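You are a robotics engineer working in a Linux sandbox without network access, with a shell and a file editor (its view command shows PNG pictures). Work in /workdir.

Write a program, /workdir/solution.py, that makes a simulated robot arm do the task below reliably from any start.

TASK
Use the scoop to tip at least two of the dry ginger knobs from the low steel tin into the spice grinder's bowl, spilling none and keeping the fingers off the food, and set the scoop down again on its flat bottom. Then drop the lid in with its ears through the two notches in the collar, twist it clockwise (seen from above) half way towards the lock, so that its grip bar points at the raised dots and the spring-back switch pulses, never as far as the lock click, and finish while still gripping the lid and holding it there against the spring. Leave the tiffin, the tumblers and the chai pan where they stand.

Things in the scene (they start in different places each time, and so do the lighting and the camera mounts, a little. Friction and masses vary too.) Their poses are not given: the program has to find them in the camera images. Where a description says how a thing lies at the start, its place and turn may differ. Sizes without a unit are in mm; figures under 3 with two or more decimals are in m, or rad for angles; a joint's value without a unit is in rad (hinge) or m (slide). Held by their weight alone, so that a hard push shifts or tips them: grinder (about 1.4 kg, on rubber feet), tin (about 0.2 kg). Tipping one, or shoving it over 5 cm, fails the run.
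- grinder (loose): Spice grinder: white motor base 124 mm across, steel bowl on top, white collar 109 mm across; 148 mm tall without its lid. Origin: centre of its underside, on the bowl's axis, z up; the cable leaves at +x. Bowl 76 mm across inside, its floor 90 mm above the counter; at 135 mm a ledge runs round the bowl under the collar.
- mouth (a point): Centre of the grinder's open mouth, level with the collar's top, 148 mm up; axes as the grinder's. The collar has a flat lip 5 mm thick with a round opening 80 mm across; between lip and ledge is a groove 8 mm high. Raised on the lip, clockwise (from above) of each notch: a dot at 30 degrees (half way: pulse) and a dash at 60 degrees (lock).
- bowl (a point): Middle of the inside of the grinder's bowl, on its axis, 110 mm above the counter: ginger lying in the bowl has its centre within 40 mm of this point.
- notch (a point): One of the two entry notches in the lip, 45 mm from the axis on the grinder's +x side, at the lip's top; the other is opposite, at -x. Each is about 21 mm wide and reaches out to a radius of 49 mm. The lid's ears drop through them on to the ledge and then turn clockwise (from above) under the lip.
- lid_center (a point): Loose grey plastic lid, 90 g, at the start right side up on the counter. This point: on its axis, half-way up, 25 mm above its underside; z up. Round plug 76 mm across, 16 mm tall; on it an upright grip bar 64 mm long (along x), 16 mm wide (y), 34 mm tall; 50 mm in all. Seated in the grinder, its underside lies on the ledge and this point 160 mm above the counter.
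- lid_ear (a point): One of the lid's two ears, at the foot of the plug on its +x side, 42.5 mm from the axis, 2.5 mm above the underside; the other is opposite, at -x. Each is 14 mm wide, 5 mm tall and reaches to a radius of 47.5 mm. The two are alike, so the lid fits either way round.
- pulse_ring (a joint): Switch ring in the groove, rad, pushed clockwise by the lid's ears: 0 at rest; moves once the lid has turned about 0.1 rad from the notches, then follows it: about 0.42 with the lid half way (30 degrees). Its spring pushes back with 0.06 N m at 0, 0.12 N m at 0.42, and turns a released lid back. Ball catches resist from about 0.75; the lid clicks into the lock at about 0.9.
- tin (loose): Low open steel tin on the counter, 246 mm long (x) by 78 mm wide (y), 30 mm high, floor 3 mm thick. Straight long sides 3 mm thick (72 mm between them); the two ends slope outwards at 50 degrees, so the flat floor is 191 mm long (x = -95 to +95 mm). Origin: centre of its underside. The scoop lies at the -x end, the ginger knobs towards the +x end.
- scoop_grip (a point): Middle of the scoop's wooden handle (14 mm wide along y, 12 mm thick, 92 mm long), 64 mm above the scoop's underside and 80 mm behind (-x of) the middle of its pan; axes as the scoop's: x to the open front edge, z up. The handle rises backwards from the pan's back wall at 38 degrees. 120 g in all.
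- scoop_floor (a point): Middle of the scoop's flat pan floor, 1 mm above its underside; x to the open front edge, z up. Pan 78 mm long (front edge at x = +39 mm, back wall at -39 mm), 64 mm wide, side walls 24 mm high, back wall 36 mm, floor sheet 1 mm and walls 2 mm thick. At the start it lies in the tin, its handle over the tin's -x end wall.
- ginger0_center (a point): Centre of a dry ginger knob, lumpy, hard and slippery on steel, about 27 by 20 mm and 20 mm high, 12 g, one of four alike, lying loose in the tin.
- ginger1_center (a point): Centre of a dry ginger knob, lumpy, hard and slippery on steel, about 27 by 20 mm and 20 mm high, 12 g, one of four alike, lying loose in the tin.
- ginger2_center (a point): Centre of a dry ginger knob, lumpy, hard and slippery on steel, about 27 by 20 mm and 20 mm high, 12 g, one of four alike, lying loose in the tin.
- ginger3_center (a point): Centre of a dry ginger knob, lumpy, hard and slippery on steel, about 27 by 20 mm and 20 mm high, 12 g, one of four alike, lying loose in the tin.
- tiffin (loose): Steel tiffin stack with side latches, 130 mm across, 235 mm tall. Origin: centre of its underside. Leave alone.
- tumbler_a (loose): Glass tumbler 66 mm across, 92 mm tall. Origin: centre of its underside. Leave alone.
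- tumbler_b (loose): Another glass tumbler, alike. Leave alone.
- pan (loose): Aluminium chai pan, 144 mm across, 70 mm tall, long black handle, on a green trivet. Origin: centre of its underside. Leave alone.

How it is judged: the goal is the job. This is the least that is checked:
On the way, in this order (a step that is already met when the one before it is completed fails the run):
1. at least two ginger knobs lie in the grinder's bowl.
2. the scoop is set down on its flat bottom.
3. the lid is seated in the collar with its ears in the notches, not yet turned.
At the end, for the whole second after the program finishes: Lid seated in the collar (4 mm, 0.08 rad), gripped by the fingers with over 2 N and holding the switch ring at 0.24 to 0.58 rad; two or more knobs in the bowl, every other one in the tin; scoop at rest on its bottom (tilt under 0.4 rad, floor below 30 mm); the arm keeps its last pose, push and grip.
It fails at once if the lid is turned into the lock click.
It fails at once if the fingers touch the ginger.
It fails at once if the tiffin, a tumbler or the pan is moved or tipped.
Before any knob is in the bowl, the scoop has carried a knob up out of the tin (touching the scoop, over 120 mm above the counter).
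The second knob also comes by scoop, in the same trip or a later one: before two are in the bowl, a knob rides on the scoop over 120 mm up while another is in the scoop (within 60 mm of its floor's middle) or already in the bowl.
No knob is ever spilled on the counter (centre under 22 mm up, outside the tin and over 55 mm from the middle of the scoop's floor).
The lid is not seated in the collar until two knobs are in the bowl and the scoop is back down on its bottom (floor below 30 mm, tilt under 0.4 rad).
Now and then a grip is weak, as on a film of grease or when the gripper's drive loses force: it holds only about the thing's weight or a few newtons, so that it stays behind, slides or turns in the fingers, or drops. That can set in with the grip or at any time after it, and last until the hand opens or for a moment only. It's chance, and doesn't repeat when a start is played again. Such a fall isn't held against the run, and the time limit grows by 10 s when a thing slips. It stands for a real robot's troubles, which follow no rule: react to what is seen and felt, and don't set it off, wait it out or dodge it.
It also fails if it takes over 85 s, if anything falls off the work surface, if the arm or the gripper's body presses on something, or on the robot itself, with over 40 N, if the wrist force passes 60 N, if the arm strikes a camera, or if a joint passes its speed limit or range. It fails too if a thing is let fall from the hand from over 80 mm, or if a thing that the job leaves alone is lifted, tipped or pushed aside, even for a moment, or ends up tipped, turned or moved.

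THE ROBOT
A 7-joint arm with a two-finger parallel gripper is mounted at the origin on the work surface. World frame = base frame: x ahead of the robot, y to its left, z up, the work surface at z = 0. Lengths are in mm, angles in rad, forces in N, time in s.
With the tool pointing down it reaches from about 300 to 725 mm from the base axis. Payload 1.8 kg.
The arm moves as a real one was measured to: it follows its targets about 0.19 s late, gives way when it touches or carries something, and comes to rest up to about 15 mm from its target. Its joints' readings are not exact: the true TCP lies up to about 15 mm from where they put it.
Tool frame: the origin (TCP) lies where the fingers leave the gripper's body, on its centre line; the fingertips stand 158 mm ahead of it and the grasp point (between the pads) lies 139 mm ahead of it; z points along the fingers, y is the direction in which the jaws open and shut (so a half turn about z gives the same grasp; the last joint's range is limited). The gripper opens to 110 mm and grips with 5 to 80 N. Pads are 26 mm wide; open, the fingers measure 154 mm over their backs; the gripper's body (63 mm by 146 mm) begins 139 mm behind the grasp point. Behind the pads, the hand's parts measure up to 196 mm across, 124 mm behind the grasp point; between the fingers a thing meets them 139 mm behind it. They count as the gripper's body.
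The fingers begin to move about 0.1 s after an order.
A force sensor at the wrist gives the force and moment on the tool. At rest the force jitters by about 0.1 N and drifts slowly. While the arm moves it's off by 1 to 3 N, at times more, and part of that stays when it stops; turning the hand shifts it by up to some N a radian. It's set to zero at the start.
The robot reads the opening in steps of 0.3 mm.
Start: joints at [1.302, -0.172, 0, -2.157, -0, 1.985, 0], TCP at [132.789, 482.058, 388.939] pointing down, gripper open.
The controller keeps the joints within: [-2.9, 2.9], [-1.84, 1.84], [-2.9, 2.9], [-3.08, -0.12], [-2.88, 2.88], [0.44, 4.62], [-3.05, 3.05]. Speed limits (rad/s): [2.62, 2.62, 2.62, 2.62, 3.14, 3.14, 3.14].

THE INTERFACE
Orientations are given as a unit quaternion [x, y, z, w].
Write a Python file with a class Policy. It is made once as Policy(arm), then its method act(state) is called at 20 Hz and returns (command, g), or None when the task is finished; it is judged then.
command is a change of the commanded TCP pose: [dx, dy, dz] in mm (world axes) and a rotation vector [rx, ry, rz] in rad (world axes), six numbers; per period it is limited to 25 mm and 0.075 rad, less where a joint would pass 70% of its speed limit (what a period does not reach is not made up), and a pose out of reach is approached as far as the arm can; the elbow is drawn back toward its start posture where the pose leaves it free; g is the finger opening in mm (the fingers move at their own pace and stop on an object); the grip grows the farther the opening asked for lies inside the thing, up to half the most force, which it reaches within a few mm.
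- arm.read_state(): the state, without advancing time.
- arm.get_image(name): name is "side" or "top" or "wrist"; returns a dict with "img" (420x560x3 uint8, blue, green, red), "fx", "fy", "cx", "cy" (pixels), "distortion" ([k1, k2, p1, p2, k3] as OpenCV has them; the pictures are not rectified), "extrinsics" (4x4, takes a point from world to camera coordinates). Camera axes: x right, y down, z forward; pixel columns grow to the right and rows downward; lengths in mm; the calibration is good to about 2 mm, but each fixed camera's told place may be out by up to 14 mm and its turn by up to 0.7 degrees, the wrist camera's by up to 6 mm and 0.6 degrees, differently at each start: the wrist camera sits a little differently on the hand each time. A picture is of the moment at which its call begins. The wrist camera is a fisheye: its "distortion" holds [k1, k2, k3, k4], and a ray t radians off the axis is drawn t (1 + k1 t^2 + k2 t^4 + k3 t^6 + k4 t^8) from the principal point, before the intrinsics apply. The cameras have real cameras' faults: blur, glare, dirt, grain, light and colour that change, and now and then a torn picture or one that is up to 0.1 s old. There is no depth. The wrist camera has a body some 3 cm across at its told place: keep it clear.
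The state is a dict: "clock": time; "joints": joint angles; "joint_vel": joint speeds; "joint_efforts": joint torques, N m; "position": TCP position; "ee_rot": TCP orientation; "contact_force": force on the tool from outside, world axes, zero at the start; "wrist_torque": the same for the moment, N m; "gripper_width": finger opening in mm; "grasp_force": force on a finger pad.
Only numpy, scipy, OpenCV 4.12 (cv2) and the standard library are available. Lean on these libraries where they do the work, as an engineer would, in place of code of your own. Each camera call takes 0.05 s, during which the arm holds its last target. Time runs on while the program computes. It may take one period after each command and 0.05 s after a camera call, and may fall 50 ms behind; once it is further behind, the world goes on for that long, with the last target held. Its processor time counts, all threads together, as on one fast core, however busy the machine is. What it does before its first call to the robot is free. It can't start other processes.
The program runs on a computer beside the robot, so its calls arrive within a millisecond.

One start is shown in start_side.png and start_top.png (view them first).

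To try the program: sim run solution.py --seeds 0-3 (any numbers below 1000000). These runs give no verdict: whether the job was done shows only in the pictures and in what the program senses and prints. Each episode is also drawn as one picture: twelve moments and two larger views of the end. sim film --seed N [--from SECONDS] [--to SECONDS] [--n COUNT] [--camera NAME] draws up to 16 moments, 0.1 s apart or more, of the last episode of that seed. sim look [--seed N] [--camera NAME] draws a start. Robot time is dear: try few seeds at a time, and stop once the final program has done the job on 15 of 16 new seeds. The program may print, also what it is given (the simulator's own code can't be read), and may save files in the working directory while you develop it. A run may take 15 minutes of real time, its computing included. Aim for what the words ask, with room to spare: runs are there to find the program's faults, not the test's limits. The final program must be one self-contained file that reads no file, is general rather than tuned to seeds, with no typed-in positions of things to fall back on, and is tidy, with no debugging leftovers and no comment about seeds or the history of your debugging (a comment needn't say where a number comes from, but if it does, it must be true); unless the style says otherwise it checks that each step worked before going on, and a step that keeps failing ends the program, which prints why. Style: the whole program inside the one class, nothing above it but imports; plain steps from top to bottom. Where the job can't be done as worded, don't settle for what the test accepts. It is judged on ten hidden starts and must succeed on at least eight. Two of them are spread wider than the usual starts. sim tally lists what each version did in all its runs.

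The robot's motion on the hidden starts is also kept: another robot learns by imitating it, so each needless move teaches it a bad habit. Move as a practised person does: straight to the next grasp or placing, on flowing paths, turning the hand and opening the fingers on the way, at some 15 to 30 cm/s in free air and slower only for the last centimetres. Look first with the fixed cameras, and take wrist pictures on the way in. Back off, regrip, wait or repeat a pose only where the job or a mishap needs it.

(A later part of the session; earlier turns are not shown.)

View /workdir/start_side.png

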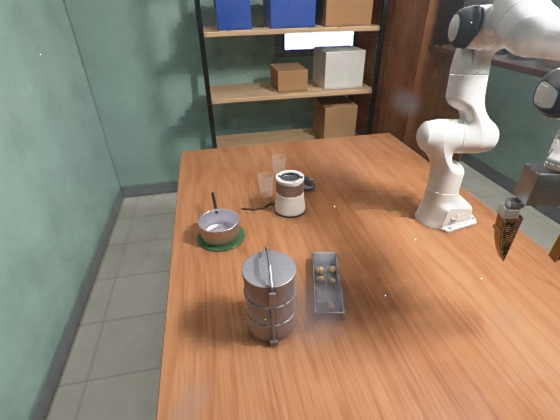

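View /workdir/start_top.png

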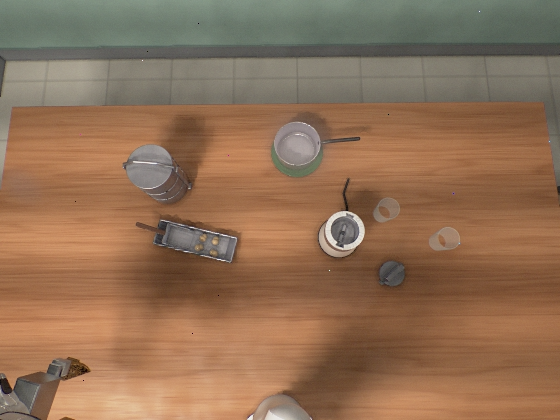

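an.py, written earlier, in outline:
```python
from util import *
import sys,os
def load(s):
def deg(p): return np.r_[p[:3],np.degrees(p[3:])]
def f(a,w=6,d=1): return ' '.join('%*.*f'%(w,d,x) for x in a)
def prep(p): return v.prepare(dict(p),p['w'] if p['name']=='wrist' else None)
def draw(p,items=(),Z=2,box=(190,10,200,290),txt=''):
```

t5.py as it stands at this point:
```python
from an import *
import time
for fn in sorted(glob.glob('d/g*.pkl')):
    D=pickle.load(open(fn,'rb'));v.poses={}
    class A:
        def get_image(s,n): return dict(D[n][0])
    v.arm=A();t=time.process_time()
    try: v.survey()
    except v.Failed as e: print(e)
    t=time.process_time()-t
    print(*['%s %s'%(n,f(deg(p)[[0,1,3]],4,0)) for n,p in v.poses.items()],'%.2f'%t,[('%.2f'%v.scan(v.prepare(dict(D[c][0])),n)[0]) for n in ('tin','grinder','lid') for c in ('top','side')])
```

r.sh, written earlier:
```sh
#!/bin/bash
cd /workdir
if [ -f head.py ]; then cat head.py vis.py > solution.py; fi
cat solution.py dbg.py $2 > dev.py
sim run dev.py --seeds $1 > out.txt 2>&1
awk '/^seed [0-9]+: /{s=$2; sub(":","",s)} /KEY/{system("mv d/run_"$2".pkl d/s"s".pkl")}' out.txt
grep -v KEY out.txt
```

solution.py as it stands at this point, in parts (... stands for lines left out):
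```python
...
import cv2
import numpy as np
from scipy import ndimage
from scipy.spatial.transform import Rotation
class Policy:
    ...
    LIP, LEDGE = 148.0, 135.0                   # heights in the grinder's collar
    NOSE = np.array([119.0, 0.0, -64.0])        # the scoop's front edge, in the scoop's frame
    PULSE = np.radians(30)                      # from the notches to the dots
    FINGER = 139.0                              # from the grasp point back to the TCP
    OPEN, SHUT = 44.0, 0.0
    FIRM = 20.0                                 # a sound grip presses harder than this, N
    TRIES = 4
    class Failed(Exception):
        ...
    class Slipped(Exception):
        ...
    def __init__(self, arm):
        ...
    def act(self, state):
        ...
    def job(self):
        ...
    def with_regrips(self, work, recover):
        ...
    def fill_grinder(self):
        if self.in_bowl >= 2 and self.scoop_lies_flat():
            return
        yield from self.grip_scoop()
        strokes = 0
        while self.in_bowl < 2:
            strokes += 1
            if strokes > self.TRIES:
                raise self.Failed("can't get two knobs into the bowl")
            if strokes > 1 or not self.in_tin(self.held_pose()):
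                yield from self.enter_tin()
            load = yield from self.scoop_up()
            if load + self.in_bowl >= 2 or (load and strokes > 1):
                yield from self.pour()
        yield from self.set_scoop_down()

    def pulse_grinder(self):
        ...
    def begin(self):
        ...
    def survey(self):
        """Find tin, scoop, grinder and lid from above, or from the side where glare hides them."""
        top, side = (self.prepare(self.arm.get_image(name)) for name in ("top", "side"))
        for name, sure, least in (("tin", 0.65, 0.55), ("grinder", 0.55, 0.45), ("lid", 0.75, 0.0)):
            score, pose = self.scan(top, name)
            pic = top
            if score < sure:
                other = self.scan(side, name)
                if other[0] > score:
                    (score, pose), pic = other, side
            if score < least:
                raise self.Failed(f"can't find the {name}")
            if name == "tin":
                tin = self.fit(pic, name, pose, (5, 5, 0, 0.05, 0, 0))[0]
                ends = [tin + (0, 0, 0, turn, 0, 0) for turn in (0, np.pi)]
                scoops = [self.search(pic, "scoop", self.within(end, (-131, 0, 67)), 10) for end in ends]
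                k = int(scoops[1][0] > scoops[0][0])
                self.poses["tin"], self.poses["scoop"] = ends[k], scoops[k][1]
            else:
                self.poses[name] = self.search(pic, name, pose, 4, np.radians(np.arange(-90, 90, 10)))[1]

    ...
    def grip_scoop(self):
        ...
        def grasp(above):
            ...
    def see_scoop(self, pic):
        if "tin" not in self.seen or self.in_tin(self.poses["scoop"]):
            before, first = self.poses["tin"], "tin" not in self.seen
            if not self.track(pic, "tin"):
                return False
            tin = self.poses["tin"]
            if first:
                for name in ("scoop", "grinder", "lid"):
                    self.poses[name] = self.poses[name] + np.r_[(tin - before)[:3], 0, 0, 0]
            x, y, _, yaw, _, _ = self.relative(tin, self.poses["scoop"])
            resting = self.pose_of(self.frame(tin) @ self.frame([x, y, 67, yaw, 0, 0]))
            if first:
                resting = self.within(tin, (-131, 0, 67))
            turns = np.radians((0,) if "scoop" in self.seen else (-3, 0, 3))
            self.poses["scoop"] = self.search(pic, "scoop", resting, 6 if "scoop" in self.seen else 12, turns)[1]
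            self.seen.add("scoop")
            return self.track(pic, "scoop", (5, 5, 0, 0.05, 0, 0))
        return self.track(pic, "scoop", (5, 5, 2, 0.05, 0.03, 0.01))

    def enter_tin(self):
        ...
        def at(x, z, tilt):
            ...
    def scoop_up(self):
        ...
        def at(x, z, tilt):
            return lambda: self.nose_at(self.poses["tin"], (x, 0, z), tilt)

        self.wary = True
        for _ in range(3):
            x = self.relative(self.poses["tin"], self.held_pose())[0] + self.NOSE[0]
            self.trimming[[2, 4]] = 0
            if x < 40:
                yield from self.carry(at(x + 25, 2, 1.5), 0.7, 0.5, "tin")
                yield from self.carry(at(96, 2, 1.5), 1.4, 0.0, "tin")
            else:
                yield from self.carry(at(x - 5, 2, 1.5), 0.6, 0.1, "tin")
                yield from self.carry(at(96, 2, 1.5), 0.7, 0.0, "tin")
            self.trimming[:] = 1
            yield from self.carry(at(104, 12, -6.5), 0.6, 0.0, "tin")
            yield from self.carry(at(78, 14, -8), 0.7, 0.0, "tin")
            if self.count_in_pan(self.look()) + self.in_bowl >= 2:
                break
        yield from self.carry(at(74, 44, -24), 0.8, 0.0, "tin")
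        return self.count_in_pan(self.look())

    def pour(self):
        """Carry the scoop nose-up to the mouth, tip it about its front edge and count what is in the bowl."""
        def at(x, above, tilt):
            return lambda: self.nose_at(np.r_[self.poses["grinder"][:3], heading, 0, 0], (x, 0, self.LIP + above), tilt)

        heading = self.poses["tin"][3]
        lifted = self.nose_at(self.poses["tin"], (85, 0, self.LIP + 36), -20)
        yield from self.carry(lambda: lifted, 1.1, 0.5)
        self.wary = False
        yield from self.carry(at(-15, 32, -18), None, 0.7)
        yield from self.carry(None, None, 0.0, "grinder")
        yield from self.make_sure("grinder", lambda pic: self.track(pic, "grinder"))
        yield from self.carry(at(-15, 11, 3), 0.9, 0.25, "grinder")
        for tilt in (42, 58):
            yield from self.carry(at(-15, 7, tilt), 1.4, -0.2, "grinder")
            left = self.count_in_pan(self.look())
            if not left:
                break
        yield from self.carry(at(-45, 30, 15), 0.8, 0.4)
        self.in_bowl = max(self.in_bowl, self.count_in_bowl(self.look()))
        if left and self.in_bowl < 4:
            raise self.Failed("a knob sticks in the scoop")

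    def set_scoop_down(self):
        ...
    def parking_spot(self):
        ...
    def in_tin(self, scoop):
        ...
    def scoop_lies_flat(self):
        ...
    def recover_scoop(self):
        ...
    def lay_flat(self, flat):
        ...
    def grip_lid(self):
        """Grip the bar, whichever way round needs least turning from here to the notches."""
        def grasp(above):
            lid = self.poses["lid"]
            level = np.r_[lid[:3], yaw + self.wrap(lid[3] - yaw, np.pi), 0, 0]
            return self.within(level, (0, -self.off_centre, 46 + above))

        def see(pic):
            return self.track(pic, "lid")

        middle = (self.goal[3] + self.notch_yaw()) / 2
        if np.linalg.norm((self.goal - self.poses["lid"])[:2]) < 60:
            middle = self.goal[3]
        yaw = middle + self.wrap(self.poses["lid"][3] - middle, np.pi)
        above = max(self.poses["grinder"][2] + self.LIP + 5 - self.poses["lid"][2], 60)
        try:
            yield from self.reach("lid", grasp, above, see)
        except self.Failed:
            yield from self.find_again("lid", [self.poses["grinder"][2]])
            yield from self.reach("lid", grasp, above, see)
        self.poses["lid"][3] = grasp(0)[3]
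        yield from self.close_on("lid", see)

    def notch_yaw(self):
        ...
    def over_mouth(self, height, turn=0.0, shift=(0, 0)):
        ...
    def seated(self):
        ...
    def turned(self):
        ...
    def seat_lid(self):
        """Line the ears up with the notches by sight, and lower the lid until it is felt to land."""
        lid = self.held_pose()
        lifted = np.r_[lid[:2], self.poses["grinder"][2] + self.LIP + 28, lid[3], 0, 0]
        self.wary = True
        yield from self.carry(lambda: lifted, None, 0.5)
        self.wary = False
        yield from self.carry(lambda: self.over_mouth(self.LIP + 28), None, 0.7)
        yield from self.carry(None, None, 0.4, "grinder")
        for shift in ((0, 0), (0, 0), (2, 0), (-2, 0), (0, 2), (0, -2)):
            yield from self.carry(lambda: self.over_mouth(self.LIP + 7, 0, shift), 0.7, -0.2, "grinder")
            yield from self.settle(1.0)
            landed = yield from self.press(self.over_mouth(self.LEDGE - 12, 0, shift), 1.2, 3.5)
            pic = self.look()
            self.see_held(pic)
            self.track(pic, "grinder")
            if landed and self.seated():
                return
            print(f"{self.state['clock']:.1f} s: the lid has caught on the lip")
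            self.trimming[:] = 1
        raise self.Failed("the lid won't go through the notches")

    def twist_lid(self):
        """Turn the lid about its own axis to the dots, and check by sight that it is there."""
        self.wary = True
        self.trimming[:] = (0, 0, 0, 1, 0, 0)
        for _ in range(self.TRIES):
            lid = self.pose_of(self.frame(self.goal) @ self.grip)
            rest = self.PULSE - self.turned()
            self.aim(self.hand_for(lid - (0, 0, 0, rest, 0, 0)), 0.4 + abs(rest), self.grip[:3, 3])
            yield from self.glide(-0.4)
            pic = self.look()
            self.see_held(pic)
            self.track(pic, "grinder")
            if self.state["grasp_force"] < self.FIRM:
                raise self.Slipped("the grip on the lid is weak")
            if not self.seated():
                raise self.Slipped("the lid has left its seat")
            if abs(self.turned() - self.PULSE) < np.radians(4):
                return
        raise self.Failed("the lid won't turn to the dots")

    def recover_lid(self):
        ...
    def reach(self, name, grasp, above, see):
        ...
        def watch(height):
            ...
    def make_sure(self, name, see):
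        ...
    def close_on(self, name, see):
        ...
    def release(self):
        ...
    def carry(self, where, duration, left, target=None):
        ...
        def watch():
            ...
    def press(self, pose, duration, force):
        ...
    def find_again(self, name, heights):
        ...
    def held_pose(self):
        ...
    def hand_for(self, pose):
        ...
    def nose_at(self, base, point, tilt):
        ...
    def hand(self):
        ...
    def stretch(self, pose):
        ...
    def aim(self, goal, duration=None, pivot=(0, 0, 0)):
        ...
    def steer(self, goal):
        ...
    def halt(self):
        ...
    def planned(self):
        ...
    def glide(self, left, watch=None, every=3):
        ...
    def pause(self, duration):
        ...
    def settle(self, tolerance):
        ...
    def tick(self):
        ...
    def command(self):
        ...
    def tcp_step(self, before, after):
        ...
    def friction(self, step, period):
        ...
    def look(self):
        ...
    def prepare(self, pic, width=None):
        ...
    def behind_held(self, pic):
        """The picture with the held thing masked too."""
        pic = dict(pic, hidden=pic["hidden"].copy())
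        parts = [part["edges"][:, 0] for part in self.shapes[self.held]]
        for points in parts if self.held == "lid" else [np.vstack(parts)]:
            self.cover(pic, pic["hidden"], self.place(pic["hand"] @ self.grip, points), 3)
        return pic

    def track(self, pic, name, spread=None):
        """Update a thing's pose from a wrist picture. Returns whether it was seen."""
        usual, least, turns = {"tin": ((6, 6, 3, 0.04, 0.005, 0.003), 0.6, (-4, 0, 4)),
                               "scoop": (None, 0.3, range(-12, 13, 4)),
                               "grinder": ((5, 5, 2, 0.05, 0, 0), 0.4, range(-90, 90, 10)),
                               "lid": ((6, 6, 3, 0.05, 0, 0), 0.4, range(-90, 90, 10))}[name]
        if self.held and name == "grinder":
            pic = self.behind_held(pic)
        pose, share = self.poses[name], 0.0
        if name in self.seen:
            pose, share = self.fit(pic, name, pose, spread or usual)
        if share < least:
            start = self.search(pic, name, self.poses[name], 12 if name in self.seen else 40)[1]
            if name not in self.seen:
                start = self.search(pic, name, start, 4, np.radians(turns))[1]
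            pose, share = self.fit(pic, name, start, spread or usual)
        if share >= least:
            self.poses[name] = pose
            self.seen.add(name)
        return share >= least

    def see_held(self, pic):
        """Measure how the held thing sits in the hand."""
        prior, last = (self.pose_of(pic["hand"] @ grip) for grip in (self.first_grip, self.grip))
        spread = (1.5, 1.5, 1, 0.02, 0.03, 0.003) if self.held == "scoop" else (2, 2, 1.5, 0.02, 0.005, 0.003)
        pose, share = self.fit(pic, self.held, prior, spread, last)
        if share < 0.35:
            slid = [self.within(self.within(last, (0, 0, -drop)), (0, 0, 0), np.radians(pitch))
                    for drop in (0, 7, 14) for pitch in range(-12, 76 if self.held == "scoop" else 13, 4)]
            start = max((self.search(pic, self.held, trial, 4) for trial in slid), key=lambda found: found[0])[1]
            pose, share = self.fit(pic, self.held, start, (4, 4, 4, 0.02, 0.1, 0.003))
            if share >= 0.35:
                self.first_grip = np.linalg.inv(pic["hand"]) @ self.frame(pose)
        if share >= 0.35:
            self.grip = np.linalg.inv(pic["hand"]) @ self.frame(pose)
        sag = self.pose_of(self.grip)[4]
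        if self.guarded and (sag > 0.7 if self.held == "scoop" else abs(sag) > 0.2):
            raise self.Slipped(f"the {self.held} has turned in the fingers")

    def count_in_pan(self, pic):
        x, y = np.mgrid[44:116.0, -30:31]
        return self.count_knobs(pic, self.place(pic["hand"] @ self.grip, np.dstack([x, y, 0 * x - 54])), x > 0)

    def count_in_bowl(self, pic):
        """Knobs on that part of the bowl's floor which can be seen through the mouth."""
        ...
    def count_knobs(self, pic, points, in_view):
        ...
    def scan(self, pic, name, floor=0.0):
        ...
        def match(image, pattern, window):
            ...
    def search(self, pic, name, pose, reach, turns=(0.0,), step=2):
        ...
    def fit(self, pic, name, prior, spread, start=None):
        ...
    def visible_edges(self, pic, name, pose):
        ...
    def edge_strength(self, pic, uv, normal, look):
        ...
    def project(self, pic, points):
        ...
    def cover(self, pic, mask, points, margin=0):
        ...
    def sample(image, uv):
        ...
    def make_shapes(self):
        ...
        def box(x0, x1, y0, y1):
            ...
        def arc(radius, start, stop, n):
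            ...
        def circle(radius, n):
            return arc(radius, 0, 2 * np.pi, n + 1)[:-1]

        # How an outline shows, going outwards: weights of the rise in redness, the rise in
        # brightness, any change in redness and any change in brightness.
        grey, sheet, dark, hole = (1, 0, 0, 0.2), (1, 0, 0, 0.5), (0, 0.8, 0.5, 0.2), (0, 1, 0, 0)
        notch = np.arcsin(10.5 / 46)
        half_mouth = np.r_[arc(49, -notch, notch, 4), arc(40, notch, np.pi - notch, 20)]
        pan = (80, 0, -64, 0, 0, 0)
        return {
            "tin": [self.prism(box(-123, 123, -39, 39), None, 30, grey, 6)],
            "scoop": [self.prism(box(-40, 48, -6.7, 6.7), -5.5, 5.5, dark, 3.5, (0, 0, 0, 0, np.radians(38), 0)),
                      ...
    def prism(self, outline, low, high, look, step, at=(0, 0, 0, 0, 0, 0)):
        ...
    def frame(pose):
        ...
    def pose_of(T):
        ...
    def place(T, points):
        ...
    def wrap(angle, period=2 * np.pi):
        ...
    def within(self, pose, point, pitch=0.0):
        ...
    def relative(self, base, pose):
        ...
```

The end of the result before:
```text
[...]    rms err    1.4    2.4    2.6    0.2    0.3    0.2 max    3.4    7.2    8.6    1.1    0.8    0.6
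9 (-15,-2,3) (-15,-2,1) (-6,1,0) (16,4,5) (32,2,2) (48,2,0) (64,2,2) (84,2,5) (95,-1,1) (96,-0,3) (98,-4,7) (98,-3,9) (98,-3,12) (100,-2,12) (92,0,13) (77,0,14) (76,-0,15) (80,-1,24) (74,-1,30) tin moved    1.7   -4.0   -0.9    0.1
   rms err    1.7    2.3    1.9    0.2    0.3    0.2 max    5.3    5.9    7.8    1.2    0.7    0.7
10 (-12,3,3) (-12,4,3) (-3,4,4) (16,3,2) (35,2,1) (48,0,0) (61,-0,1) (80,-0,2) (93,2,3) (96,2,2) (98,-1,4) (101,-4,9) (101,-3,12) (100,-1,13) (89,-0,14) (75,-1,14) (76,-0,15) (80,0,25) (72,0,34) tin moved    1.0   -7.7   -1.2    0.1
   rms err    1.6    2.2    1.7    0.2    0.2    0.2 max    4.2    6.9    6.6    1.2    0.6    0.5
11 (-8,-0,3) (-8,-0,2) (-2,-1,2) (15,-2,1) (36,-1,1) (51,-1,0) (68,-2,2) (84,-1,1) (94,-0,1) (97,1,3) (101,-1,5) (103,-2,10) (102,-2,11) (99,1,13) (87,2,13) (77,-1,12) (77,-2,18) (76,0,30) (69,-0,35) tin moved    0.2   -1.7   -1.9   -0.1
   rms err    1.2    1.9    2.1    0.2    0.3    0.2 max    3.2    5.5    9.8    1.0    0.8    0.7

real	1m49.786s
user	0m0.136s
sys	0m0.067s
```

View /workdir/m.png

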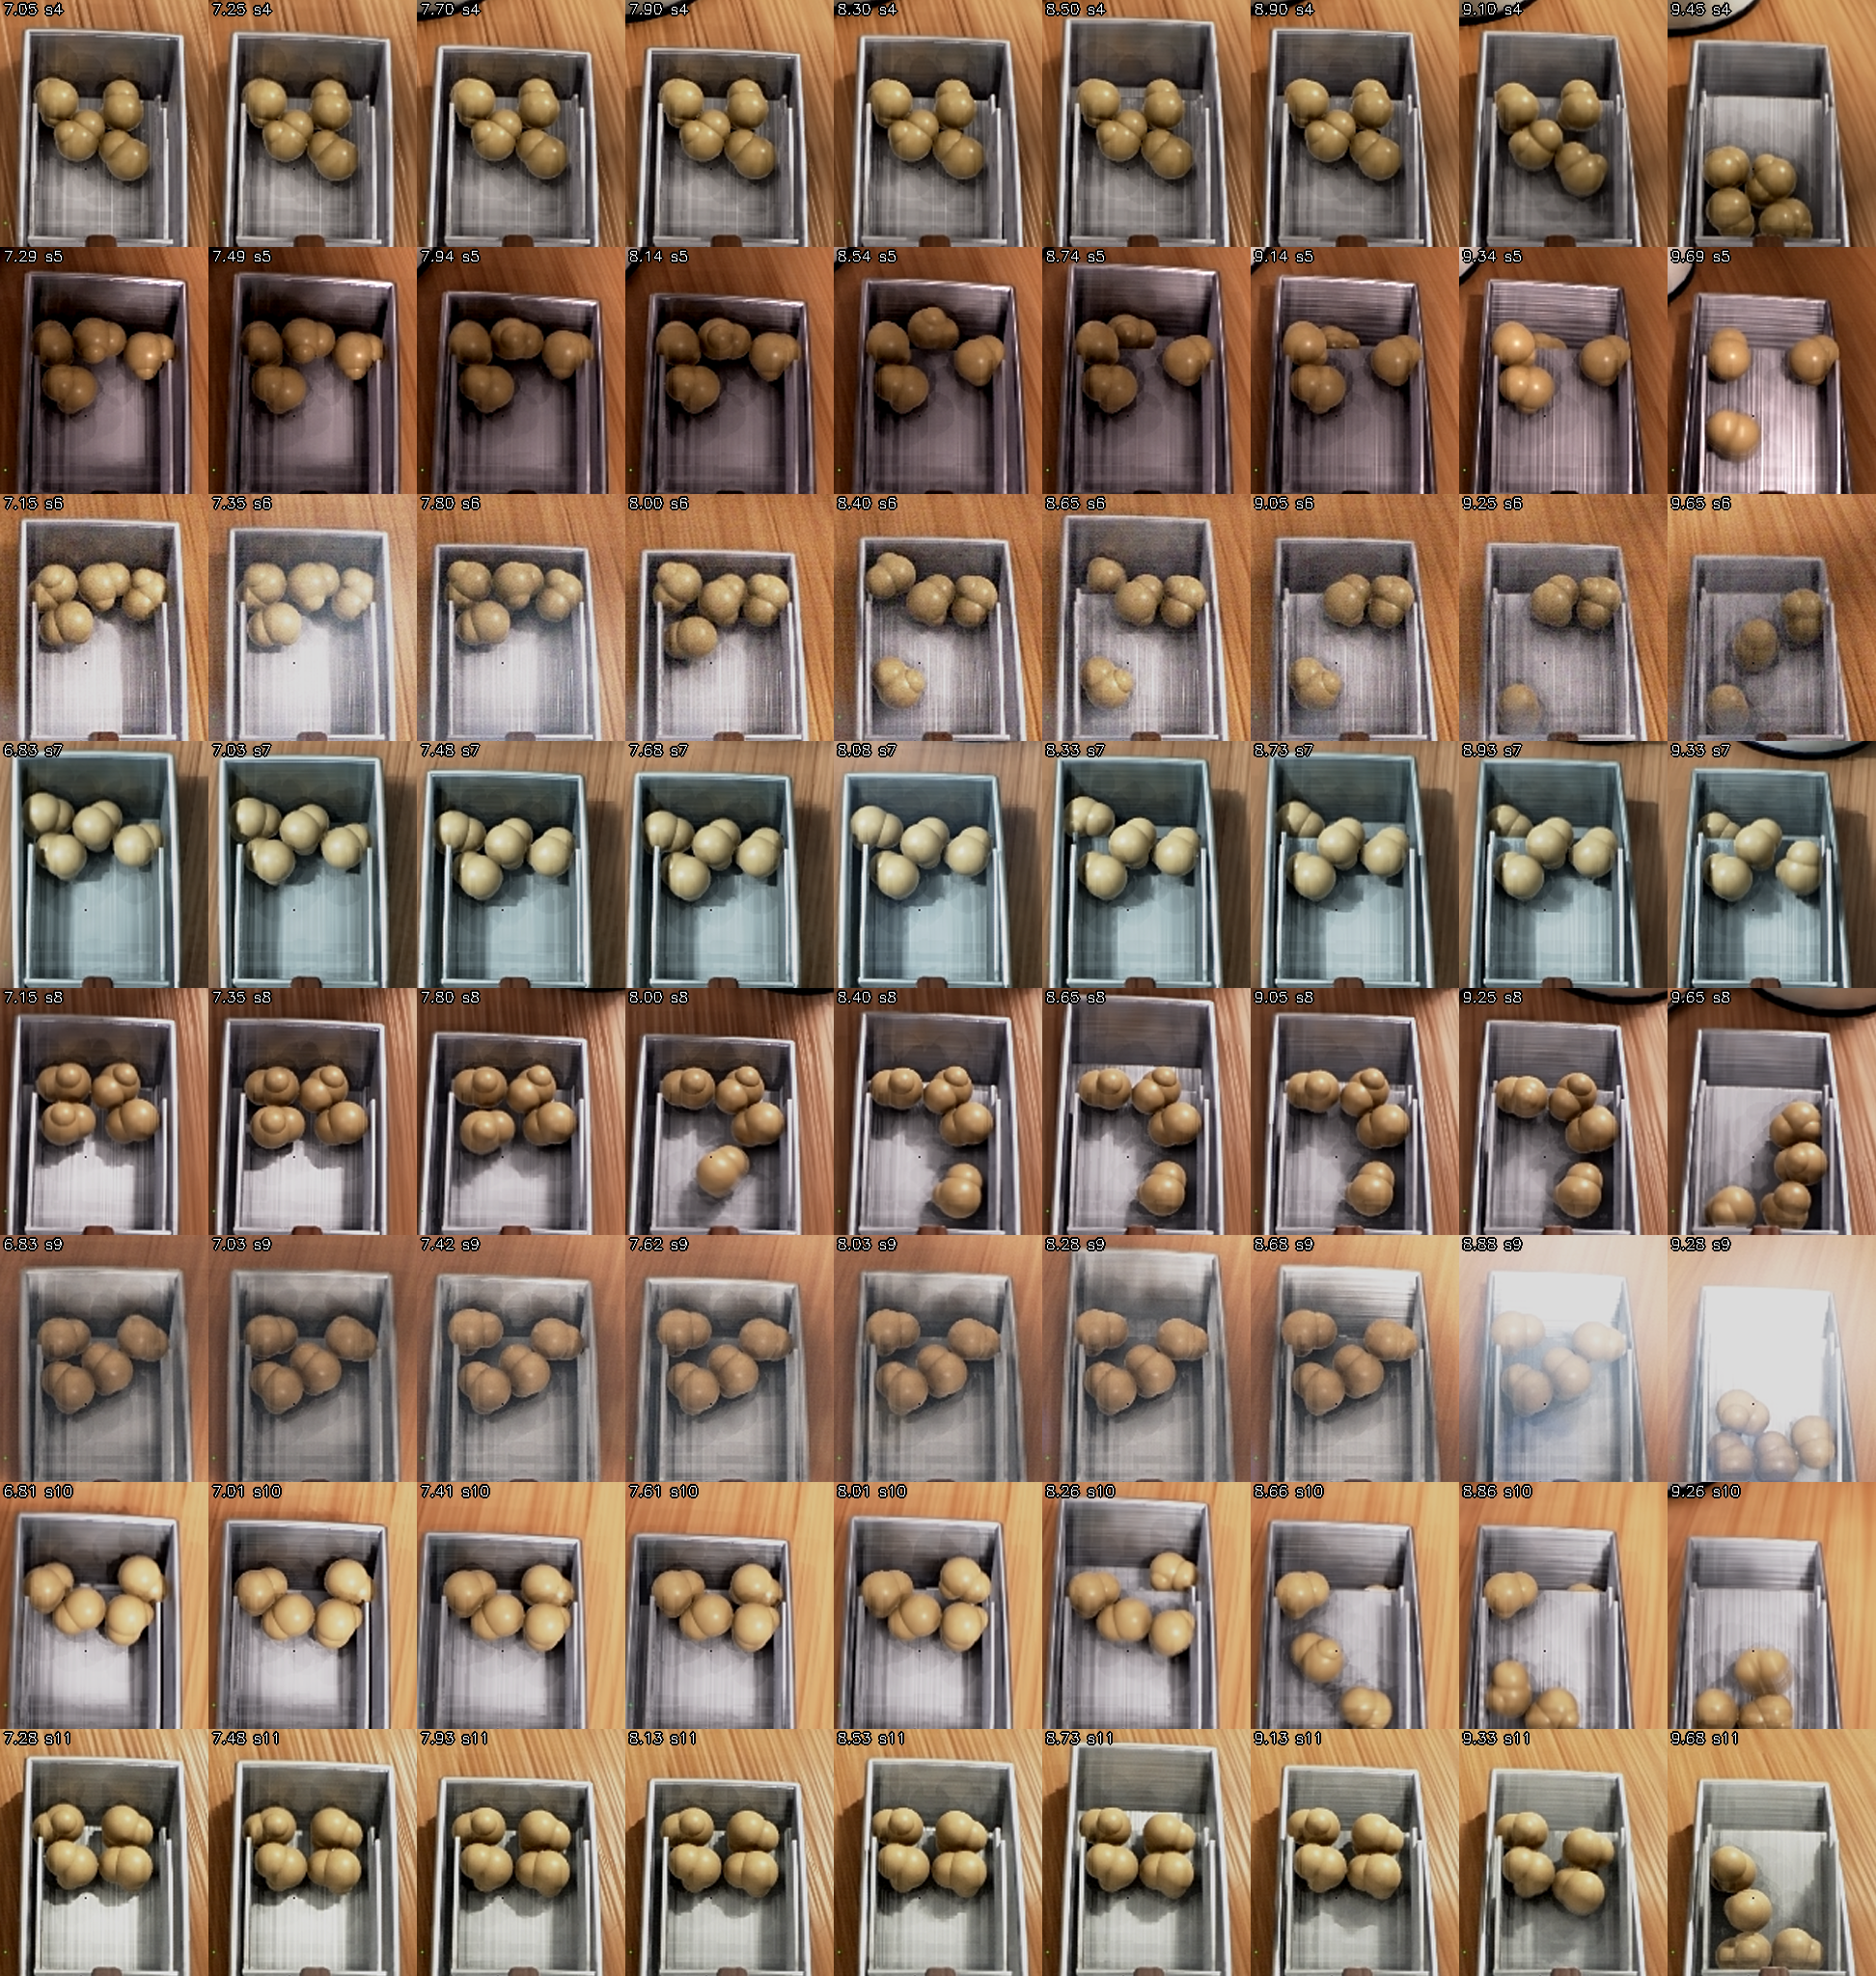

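```bash
cd /workdir; python3 an.py log 7 4.2 9.6 3;  python3 - <<'E'
from an import *
for s in (7,8,4,9):
    L,P,F=load(s);print(s)
    for i,n,pr,q,sh in F:
        if n=='scoop' and P[i]['held']: print(i,'%.2f'%P[i]['clock'],f(deg(v.pose_of(np.linalg.inv(prep(P[i])['hand'])@v.frame(q)))),'%.2f'%sh)
E
python3 an.py pics 7 5.2 6.3 5
```

View /workdir/m.png

```text
 4.28 grip_scoop/reach/s  485.5  414.2  113.1  -79.8  -15.0    0.1 |e -0.2  2.2  0.4  0.3  0.2 -0.0 |t -0.3  2.6  1.2  0.3 |F -1.0 -1.3  0.0  0.55  0.01 -0.03 |44.1 0.0
 4.43 grip_scoop/reach/s  485.3  415.3   93.9  -79.4  -14.9    0.1 |e -0.3  1.6  2.7  0.3  0.2 -0.0 |t -0.5  3.1  1.6  0.3 |F -0.2 -0.9  0.1  0.60 -0.01 -0.02 |44.1 0.0
 4.58 grip_scoop/reach/s  483.3  417.6   80.1  -78.9  -14.8   -0.1 |e  1.1  0.2  4.3  0.3  0.2  0.1 |t -0.2  3.3  2.9  0.4 |F -1.6 -0.6 -0.8  0.63  0.03 -0.03 |44.1 0.0
 4.73 grip_scoop/reach/s  482.3  419.4   76.5  -78.7  -14.7   -0.1 |e  1.8 -1.1  3.1  0.3  0.1  0.2 |t  0.4  3.1  4.3  0.4 |F -1.5 -0.5  0.7  0.58  0.05 -0.04 |44.1 0.0
 4.88 grip_scoop/close_o  483.2  419.8   76.5  -78.7  -14.6   -0.0 |e  0.8 -1.5  2.3  0.3 -0.1  0.1 |t  0.8  2.5  5.2  0.4 |F -1.3 -0.8  0.3  0.59  0.01 -0.03 |44.1 0.0
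 5.03 grip_scoop/close_o  484.0  419.3   76.4  -78.8  -14.5   -0.0 |e  0.1 -1.0  2.4  0.4 -0.2  0.1 |t  0.9  2.1  6.1  0.4 |F -2.0 -0.9  0.8  0.56  0.30 -0.11 |18.0 0.4
 5.28 scoop_up            484.1  419.3   76.3  -78.8  -14.4   -0.0 |e  0.0 -1.6  2.5  0.4 -0.2  0.1 |t  0.9  1.3  6.1  0.4 |F -1.2 -1.0  0.1  0.51 -0.07  0.02 |11.7 39.7
 5.48 scoop_up            485.0  416.8   77.7  -78.5  -13.7    0.1 |e -0.4 -4.8  0.8 -0.2 -0.2 -0.1 |t  0.8 -0.1  6.1  0.4 |F -2.6  1.3  0.7  0.92  0.52 -0.17 |11.7 39.6
 5.68 scoop_up            487.7  401.0   80.4  -78.5  -12.0    0.3 |e -1.6 -2.8 -2.6 -0.6 -0.1 -0.3 |t  0.5 -1.2  6.1  0.4 |F -2.0  0.7  2.0  0.76  0.38 -0.10 |11.7 39.7
 5.88 scoop_up            491.8  380.0   84.0  -78.8  -10.3    0.3 |e -3.3  0.7 -6.6 -0.4 -0.1 -0.3 |t -0.5 -1.3  6.1  0.4 |F -1.9  0.6  3.5  0.61  0.25 -0.06 |11.7 39.7
 6.08 scoop_up            494.5  364.5   85.3  -78.9   -9.5    0.4 |e -3.1 -0.5 -7.5 -0.2 -0.2 -0.4 |t -1.6 -1.1  6.1  0.4 |F -1.5  0.8  3.3  0.65  0.09 -0.04 |11.7 39.8
 6.28 scoop_up            495.8  351.2   85.9  -78.9   -8.9    0.4 |e -1.1 -4.4 -8.0 -0.3 -0.3 -0.5 |t -2.2 -2.1  6.1  0.4 |F -2.3  1.8  4.6  0.75  0.07 -0.03 |11.7 39.8
 6.48 scoop_up            498.9  335.0   86.9  -79.4   -8.1    0.3 |e -1.0 -4.4 -9.3 -0.2 -0.4 -0.4 |t -2.6 -3.7  6.1  0.4 |F -2.1  2.4  5.4  0.76  0.07 -0.04 |11.7 39.9
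 6.68 scoop_up            501.8  320.3   87.5  -79.7   -7.9    0.1 |e -1.6 -2.0 -9.8 -0.1 -0.5 -0.2 |t -3.3 -4.7  6.1  0.4 |F -1.2  1.9  4.5  0.77 -0.05  0.00 |11.7 39.9
 6.83 scoop_up            501.9  314.8   87.5  -79.6   -7.8    0.0 |e -0.9 -2.4 -9.4 -0.0 -0.6 -0.2 |t -3.8 -5.4  4.7  0.2 |F -1.4  1.7  4.1  0.73 -0.11  0.02 |11.7 39.9
 7.03 scoop_up            501.9  312.7   87.4  -79.7   -7.9    0.0 |e -0.6 -2.6 -9.6  0.0 -0.9 -0.1 |t -4.0 -6.5  2.1 -0.1 |F -1.7  2.9  5.2  1.06  0.02 -0.05 |11.7 39.9
 7.23 scoop_up            499.2  306.7   80.1  -79.7  -11.5   -0.5 |e  2.3  4.0 -4.6 -0.0 -0.5  0.4 |t -3.5 -5.5  0.4 -0.2 |F -1.8  1.3  3.9  1.03 -0.16  0.08 |11.7 39.9
 7.43 scoop_up            497.2  310.5   73.7  -79.0  -16.3   -0.5 |e  4.5  0.5 -1.2 -0.3 -0.0  0.4 |t -1.9 -4.7 -0.3 -0.3 |F -1.2 -0.1  2.9  0.53 -0.20 -0.00 |11.7 40.0
 7.63 scoop_up            496.7  312.0   72.5  -79.2  -17.8   -0.1 |e  4.7 -1.8 -1.1 -0.1 -0.2  0.1 |t  0.5 -5.3 -0.8 -0.4 |F -2.0  1.2  3.3  1.02  0.20 -0.08 |11.7 39.9
 7.83 scoop_up            498.0  312.0   72.1  -79.7  -18.3   -0.4 |e  2.5  2.6 -1.0  0.1 -0.2  0.4 |t  1.8 -4.9 -1.3 -0.5 |F -2.4 -0.0  3.1  0.66  0.39 -0.11 |11.7 39.9
 8.03 scoop_up            498.3  315.5   70.4  -79.8  -19.9   -0.5 |e  0.2  9.6  0.2  0.1  0.7  0.6 |t  2.2 -2.5 -1.4 -0.4 |F -1.4 -3.4  3.1 -0.46 -0.06 -0.12 |11.7 40.0
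 8.23 scoop_up            497.6  324.4   69.5  -79.8  -20.8   -0.2 |e -0.5  9.1  0.6  0.1  1.0  0.3 |t  2.0  0.4 -1.2  0.1 |F -0.5 -2.5  2.5 -0.25 -0.08 -0.08 |11.7 40.0
 8.48 scoop_up            496.3  330.1   69.8  -79.6  -20.8    0.1 |e  0.4  6.4 -0.3 -0.1  0.4  0.1 |t  2.1  3.7 -1.2  0.4 |F -1.5 -2.7  1.5  0.08  0.09 -0.10 |11.7 39.9
 8.68 scoop_up            497.2  336.4   67.5  -79.9  -23.1   -0.1 |e -1.2  3.4  0.1  0.2 -0.5  0.3 |t  1.9  5.2 -1.3  0.4 |F -1.2 -2.0  1.9  0.05  0.02 -0.11 |11.7 39.9
 8.88 scoop_up            495.4  344.8   62.1  -79.6  -28.4   -0.2 |e  0.0 -0.9  2.6 -0.1 -0.2  0.4 |t  1.7  5.4 -0.8  0.2 |F -0.3 -2.0  2.2  0.13 -0.15 -0.02 |11.7 39.9
 9.08 pause               493.7  348.9   57.9  -79.3  -32.5    0.3 |e  1.4 -2.8  4.5 -0.3  0.2 -0.0 |t  2.2  4.4  1.0  0.3 |F -1.1 -0.7  1.1  0.65 -0.03  0.00 |11.7 39.9
 9.28 pause               493.3  349.5   57.4  -79.2  -33.5    0.4 |e  1.5 -3.0  4.1 -0.1 -0.3 -0.1 |t  3.0  2.9  3.1  0.2 |F -1.4 -0.6 -1.1  1.60  0.29 -0.08 |11.7 39.9
7
10 5.08    3.6    2.8   -0.7    0.9   14.8    0.3 0.57
11 5.18    2.9    2.9    0.4    0.5   12.4    0.2 0.67
12 5.38    3.3    3.1    0.1    0.2   11.0    0.1 0.74
13 5.58    3.3    3.1   -0.4   -0.3   11.7    0.1 0.75
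14 5.78    3.1    2.8    0.0    0.6   10.3    0.2 0.56
15 5.98    3.0    2.5    0.7    1.3    9.4    0.4 0.61
16 6.18    3.2    2.7   -0.2    0.8   10.0    0.3 0.65
17 6.38    3.4    3.1   -0.2    0.4   10.2    0.3 0.68
18 6.58    3.3    2.9    0.2    0.8    9.6    0.3 0.69
19 6.83    4.1    1.8   -0.9    1.0   11.8    0.3 0.71
20 7.03    3.8    2.2   -0.4   -0.3   11.5    0.1 0.49
21 7.23    3.8    2.3   -0.9    0.1   11.5    0.1 0.77
22 7.48    3.9    2.2   -1.1    0.0   12.0    0.1 0.72
23 7.68    3.7    2.2   -1.0   -0.1   12.0    0.0 0.71
24 7.88    3.9    2.2   -1.0    0.1   12.2    0.1 0.69
25 8.08    4.0    2.1   -0.6   -0.0   11.8   -0.0 0.65
27 8.33    3.5    2.1    0.2   -0.1   11.0   -0.1 0.74
28 8.53    3.1    2.0   -0.1   -0.0    9.9   -0.0 0.73
29 8.73    2.7    2.2    0.3   -0.4    9.3   -0.3 0.66
30 8.93    3.3    2.5    0.2   -0.6   11.0   -0.5 0.69
8
10 5.40    3.5    2.2    0.4    0.1   14.8    0.1 0.69
11 5.50    3.0    3.0    0.7   -0.6   12.3   -0.0 0.74
12 5.70    2.8    3.0    0.9   -0.6   11.9   -0.0 0.74
13 5.90    2.9    2.8    0.6   -0.6   12.2   -0.0 0.72
14 6.10    3.9    2.9    0.7   -0.8   13.9   -0.0 0.81
15 6.30    4.0    2.8    0.7   -0.7   14.0   -0.0 0.82
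16 6.50    4.9    3.1   -0.5   -1.6   15.5   -0.2 0.82
17 6.70    4.7    3.1   -0.1   -1.4   14.9   -0.2 0.80
18 6.90    4.7    3.2   -0.2   -1.5   15.1   -0.2 0.84
19 7.15    4.6    3.3   -0.3   -1.5   15.2   -0.2 0.83
20 7.35    4.7    3.2   -0.2   -1.5   15.6   -0.2 0.78
21 7.55    4.5    3.3   -0.6   -1.4   15.2   -0.3 0.81
22 7.80    4.7    3.0    0.1   -1.3   15.1   -0.4 0.76
23 8.00    4.2    3.1    0.8   -1.5   14.1   -0.5 0.86
24 8.20    4.5    3.1   -0.3   -1.3   15.1   -0.4 0.81
25 8.40    3.9    2.7    0.4   -0.3   14.2   -0.0 0.75
27 8.65    4.6    3.1   -0.2   -1.3   15.2   -0.4 0.81
28 8.85    4.6    3.1   -0.2   -1.3   15.5   -0.4 0.81
29 9.05    4.0    2.9   -0.3   -0.8   14.4   -0.3 0.87
30 9.25    3.5    3.1    1.0   -1.4   12.5   -0.8 0.76
4
10 5.30    0.9    2.0    1.0    0.0   14.8    0.3 0.53
11 5.40    0.8    2.2    0.4   -1.3   15.3   -0.0 0.62
12 5.60    1.3    1.8    0.3   -1.2   16.2   -0.0 0.56
13 5.80    1.1    1.9    0.5   -1.2   16.0    0.0 0.57
14 6.00    1.2    1.7    0.4   -1.1   15.9    0.1 0.71
15 6.20    0.6    1.8    1.6   -0.4   14.3    0.2 0.69
16 6.40    1.1    1.5    0.5   -0.9   15.7    0.1 0.75
17 6.60    0.8    1.8    0.7   -1.0   15.2    0.1 0.61
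18 6.80    1.6    1.5    0.7   -1.0   17.1    0.1 0.77
19 7.05    1.6    1.1    0.5   -0.8   17.1    0.1 0.73
20 7.25    1.1    1.7    0.7   -1.0   16.2    0.0 0.66
21 7.45    0.8    2.0    0.9   -1.0   15.6   -0.0 0.60
22 7.70    1.1    1.9    0.8   -0.9   15.2   -0.1 0.60
23 7.90    0.6    0.7    0.7   -0.1   14.0    0.2 0.69
24 8.10    0.3    0.6    0.8    0.1   13.5    0.3 0.70
25 8.30   -0.3    2.1    2.0   -0.4   12.7    0.1 0.71
27 8.50    0.9    0.7    0.6   -0.2   14.8    0.2 0.65
28 8.70    1.0    1.0    0.8   -0.4   15.2    0.2 0.74
29 8.90   -0.6    1.0    2.4   -0.8   12.4   -0.1 0.76
30 9.10   -0.4    0.9    2.2   -0.8   12.6   -0.2 0.76
9
10 5.08    1.8   -0.7    2.4   -0.7   14.5    0.0 0.63
11 5.17    2.3   -0.8    1.6   -0.6   15.7    0.0 0.76
12 5.38    2.4   -0.7    1.5   -0.8   15.8    0.0 0.77
13 5.58    1.3   -1.1    2.8    0.4   14.3    0.3 0.75
14 5.78    1.3   -0.9    2.6   -0.1   15.4    0.2 0.71
15 5.97    1.9   -1.3    2.8    0.7   16.2    0.3 0.71
16 6.17    1.6   -1.6    2.8    1.3   15.7    0.5 0.59
17 6.38    1.2   -1.4    3.1    1.0   14.0    0.4 0.62
18 6.58    2.4   -0.7    1.4   -0.7   16.0    0.0 0.76
19 6.83    2.2   -0.7    1.3   -0.8   15.6   -0.0 0.81
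20 7.03    2.1   -0.7    1.4   -0.8   15.6   -0.0 0.83
21 7.22    2.3   -0.7    1.9   -0.7   15.6   -0.0 0.70
22 7.42    2.3   -0.6    2.0   -0.9   15.4   -0.1 0.73
23 7.62    2.3   -0.7    2.0   -0.8   15.6   -0.1 0.70
24 7.83    2.2   -0.8    1.4   -0.6   15.6    0.0 0.81
25 8.03    2.2   -0.8    1.5   -0.8   15.5   -0.0 0.80
27 8.28    2.3   -0.7    1.5   -0.9   15.6   -0.1 0.77
28 8.47    2.2   -0.7    1.6   -0.8   15.4   -0.0 0.80
29 8.68    2.3   -0.7    1.5   -0.8   15.6   -0.0 0.81
30 8.88    2.5   -0.7    1.3   -0.8   16.2   -0.1 0.72
```

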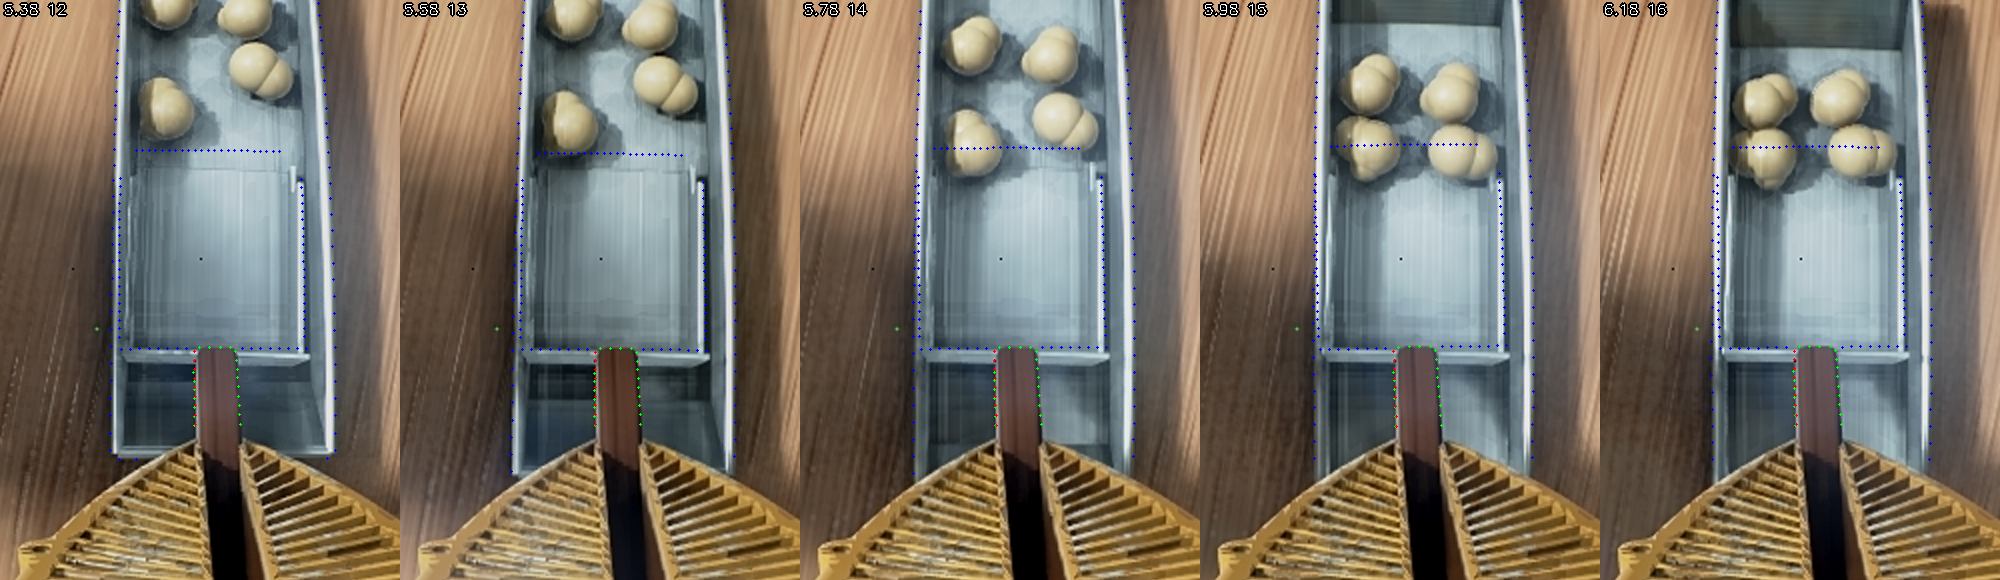

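```bash
cd /workdir; cat > ed.py <<'E'
s=open('solution.py').read()
def rep(a,b):
    global s
    assert s.count(a)>=1,a
    s=s.replace(a,b)
def between(a,b,new):
    global s
    i=s.index(a);j=s.index(b,i);s=s[:i]+new+s[j:]
def save(): open('solution.py','w').write(s)
E
python3 - <<'E'
exec(open('ed.py').read())
between("    def see_held(self","    def count_in_pan",'''    def see_held(self, pic, in_tin=False):
        """Measure how the held thing sits in the hand. Steel against steel is misleading, so in the tin
        only the scoop's handle is used."""
        prior, pose = (self.pose_of(pic["hand"] @ grip) for grip in (self.first_grip, self.grip))
        if in_tin:
            pose, share = self.fit(pic, "handle", prior, (1, 1, 0, 0, 0, 0), pose)
        else:
            slid = self.search_slip(pic, pose)
            if slid is not None:
                prior = pose = slid
            spread = (1.5, 1.5, 1, 0.01, 0.03, 0.003) if self.held == "scoop" else (2, 2, 1.5, 0.01, 0.005, 0.003)
            pose, share = self.fit(pic, self.held, prior, spread, pose)
        if share >= 0.4:
            self.first_grip, self.grip = (np.linalg.inv(pic["hand"]) @ self.frame(p) for p in (prior, pose))
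        sag = self.pose_of(self.grip)[4]
        if self.guarded and (sag > 0.75 if self.held == "scoop" else abs(sag) > 0.15):
            raise self.Slipped(f"the {self.held} has turned in the fingers")

    def search_slip(self, pic, pose):
        """The held thing's pose if it has clearly slid or turned between the pads, else None."""
        point, _, normal, look = self.visible_edges(pic, self.held, pose)
        if len(point) < 25:
            return None
        pitches = np.arange(-9, 66, 1.5) if self.held == "scoop" else np.arange(-20, 21, 4)
        x, z, pitch = (a.ravel() for a in np.meshgrid((-6, -3, 0, 3, 6), (0, -4, -8, -12, -16), np.radians(pitches)))
        px, py, pz = self.place(np.linalg.inv(pic["hand"]) @ self.frame(pose), point).T[..., None]
        cos, sin = np.cos(pitch), np.sin(pitch)
        moved = np.dstack([px * cos + pz * sin + x, py + 0 * x, pz * cos - px * sin + z])
        strength = self.edge_strength(pic, self.project(pic, self.place(pic["hand"], moved)), 1.5 * normal, look)
        score = (strength / (strength + 0.08)).mean(0)
        k = score.argmax()
        if score[k] < 1.2 * score[(abs(x) < 1) & (z > -5) & (abs(pitch) < 0.04)].max():
            return None
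        slip = self.frame([x[k], 0, z[k], 0, pitch[k], 0])
        return self.pose_of(pic["hand"] @ slip @ np.linalg.inv(pic["hand"]) @ self.frame(pose))

''')
rep('''            self.see_held(pic)
            if target:''','''            self.see_held(pic, target == "tin")
            if target:''')
rep('''    def track(self, pic, name, spread=None):
        """Update a thing's pose from a wrist picture. Returns whether it was seen."""
''','''    def track(self, pic, name, spread=None, shape=None):
        """Update a thing's pose from a wrist picture. Returns whether it was seen."""
        shape = shape or name
''')
rep("pose, share = self.fit(pic, name, pose, spread or usual)","pose, share = self.fit(pic, shape, pose, spread or usual)")
rep("start = self.search(pic, name, self.poses[name], 12 if","start = self.search(pic, shape, self.poses[name], 12 if")
rep("start = self.search(pic, name, start, 4, np.radians(turns))[1]","start = self.search(pic, shape, start, 4, np.radians(turns))[1]")
rep("pose, share = self.fit(pic, name, start, spread or usual)","pose, share = self.fit(pic, shape, start, spread or usual)")
rep('self.search(pic, "scoop", resting, 6 if','self.search(pic, "handle", resting, 6 if')
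rep('return self.track(pic, "scoop", (5, 5, 0, 0.05, 0, 0))','return self.track(pic, "scoop", (5, 5, 0, 0.005 if self.held else 0.05, 0, 0), "handle")')
rep('''scoops = [self.search(pic, "scoop", self.within''','''scoops = [self.search(pic, "handle", self.within''')
rep('''        return {
            "tin"''','''        handle = self.prism(box(-40, 48, -6.7, 6.7), -5.5, 5.5, dark, 2.5, (0, 0, 0, 0, np.radians(38), 0))
        return {
            "handle": [handle],
            "tin"''')
rep('''[self.prism(box(-40, 48, -6.7, 6.7), -5.5, 5.5, dark, 3.5, (0, 0, 0, 0, np.radians(38), 0)),''','[handle,')
rep('''        pic = self.look()
        see(pic)
        self.first_grip = self.grip = np.linalg.inv(pic["hand"]) @ self.frame(self.poses[name])
''','''        pic = self.look()
        self.poses[name][3] = self.pose_of(pic["hand"])[3]
        see(pic)
        self.first_grip = self.grip = np.linalg.inv(pic["hand"]) @ self.frame(self.poses[name])
''')
rep('''        self.poses["lid"][3] = grasp(0)[3]
''','')
rep('''            if self.count_in_pan(self.look()) + self.in_bowl >= 2:
                break
        yield from self.carry(at(74, 44, -24), 0.8, 0.0, "tin")
        return self.count_in_pan(self.look())
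''','''            load = self.count_in_pan(self.look())
            if load + self.in_bowl >= 2:
                break
        yield from self.carry(at(74, 44, -24), 0.8, 0.15, "tin")
        return load
''')
rep('''        yield from self.carry(at(-15, 11, 3), 0.9, 0.25, "grinder")
''','''        load = self.count_in_pan(self.look())
        yield from self.carry(at(-15, 11, 3), 0.9, 0.25, "grinder")
''')
rep('''        self.in_bowl = max(self.in_bowl, self.count_in_bowl(self.look()))
        if left and self.in_bowl < 4:
            raise self.Failed("a knob sticks in the scoop")
''','''        seen = self.count_in_bowl(self.look())
        if left and seen < self.in_bowl + load:
            raise self.Failed("a knob sticks in the scoop")
        self.in_bowl = max(seen, self.in_bowl + load if seen else 0)
''')
rep('''            if load + self.in_bowl >= 2 or (load and strokes > 1):
''','''            if load:
''')
save()
E
python3 t5.py | cut -c1-95
time ./r.sh 0,8-14 | grep -v 'drawn\|printed'; grep drawn out.txt|head -1
```

```text
tin  502  195  278 scoop  491  325  -82 grinder  584 -150  -30 lid  514 -272  -40 1.77 ['0.81',
tin  519  235  259 scoop  544  365 -101 grinder  606  -46    0 lid  556 -284   10 1.12 ['0.82',
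tin  541  252  254 scoop  578  384 -106 grinder  586  -80  -20 lid  674 -278   50 1.15 ['0.77',
tin  475  226  258 scoop  502  352 -102 grinder  482   -8  -20 lid  534 -362  -50 1.14 ['0.87',
tin  517  327  268 scoop  523  460  -92 grinder  464   16   30 lid  544 -344  -40 1.16 ['0.85',
tin  500  215  253 scoop  540  344 -107 grinder  546    2  -10 lid  530 -348   60 1.32 ['0.79',
tin  493  282  281 scoop  467  410  -79 grinder  506   48  -20 lid  540 -370   10 1.23 ['0.84',
tin  504  249  263 scoop  513  381  -97 grinder  574  -62  -10 lid  374 -342  -30 1.24 ['0.79',
tin  520  114  265 scoop  532  253  -95 grinder  452 -124   20 lid  558 -276  -30 1.16 ['0.76',
tin  591  279  283 scoop  558  411  -77 grinder  620  -64   20 lid  506 -276   50 1.77 ['0.79',
tin  439  175  258 scoop  467  301 -102 grinder  436 -198  -30 lid  380 -448  -20 1.87 ['0.79',
tin  480  155  281 scoop  457  285  -79 grinder  598  -96  -20 lid  430 -224  -70 1.19 ['0.88',
seed 0: ran (33.3 s, 0.6 s of it while the program computed)
  peaks (forces smoothed over 0.04 s; joint_speed as a share of its limit): {'wrist_N': 8.58, 'joint_speed': 0.41}
    23.2 s: the lid has turned in the fingers
    28.5 s: the lid has caught on the lip
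    Done: 3 knobs in the bowl, lid held at 29 degrees.
seed 8: ran (35.53 s, 0.43 s of it while the program computed)
  peaks (forces smoothed over 0.04 s; joint_speed as a share of its limit): {'wrist_N': 7.92, 'joint_speed': 0.51}
    6.7 s: the grip on the scoop has gone weak
    9.8 s: the grip on the scoop has gone weak
    30.5 s: the lid has caught on the lip
    Done: 3 knobs in the bowl, lid held at 29 degrees.
seed 9: ran (27.77 s, 0.47 s of it while the program computed)
  peaks (forces smoothed over 0.04 s; joint_speed as a share of its limit): {'wrist_N': 5.89, 'joint_speed': 0.63}
    Done: 4 knobs in the bowl, lid held at 30 degrees.
seed 10: ran (27.23 s, 0.53 s of it while the program computed)
  peaks (forces smoothed over 0.04 s; joint_speed as a share of its limit): {'wrist_N': 6.4, 'joint_speed': 0.38}
    Done: 4 knobs in the bowl, lid held at 29 degrees.
seed 11: ran (30.04 s, 0.74 s of it while the program computed)
  peaks (forces smoothed over 0.04 s; joint_speed as a share of its limit): {'wrist_N': 7.67, 'joint_speed': 0.48}
    Done: 4 knobs in the bowl, lid held at 29 degrees.
seed 12: ran (31.63 s, 0.78 s of it while the program computed)
  peaks (forces smoothed over 0.04 s; joint_speed as a share of its limit): {'wrist_N': 43.79, 'joint_speed': 0.48}
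    6.7 s: the fingers have missed the scoop
    Done: 2 knobs in the bowl, lid held at 30 degrees.
seed 13: ran (28.66 s, 0.46 s of it while the program computed)
  peaks (forces smoothed over 0.04 s; joint_speed as a share of its limit): {'wrist_N': 16.96, 'joint_speed': 0.43}
    Done: 3 knobs in the bowl, lid held at 29 degrees.
seed 14: ran (29.0 s, 0.4 s of it while the program computed)
  peaks (forces smoothed over 0.04 s; joint_speed as a share of its limit): {'wrist_N': 7.58, 'joint_speed': 0.4}
    Done: 2 knobs in the bowl, lid held at 29 degrees.
8 run
seed 0 drawn, picture: /workdir/pics/film_41_0.png

real	5m59.129s
user	0m0.126s
sys	0m0.085s
```

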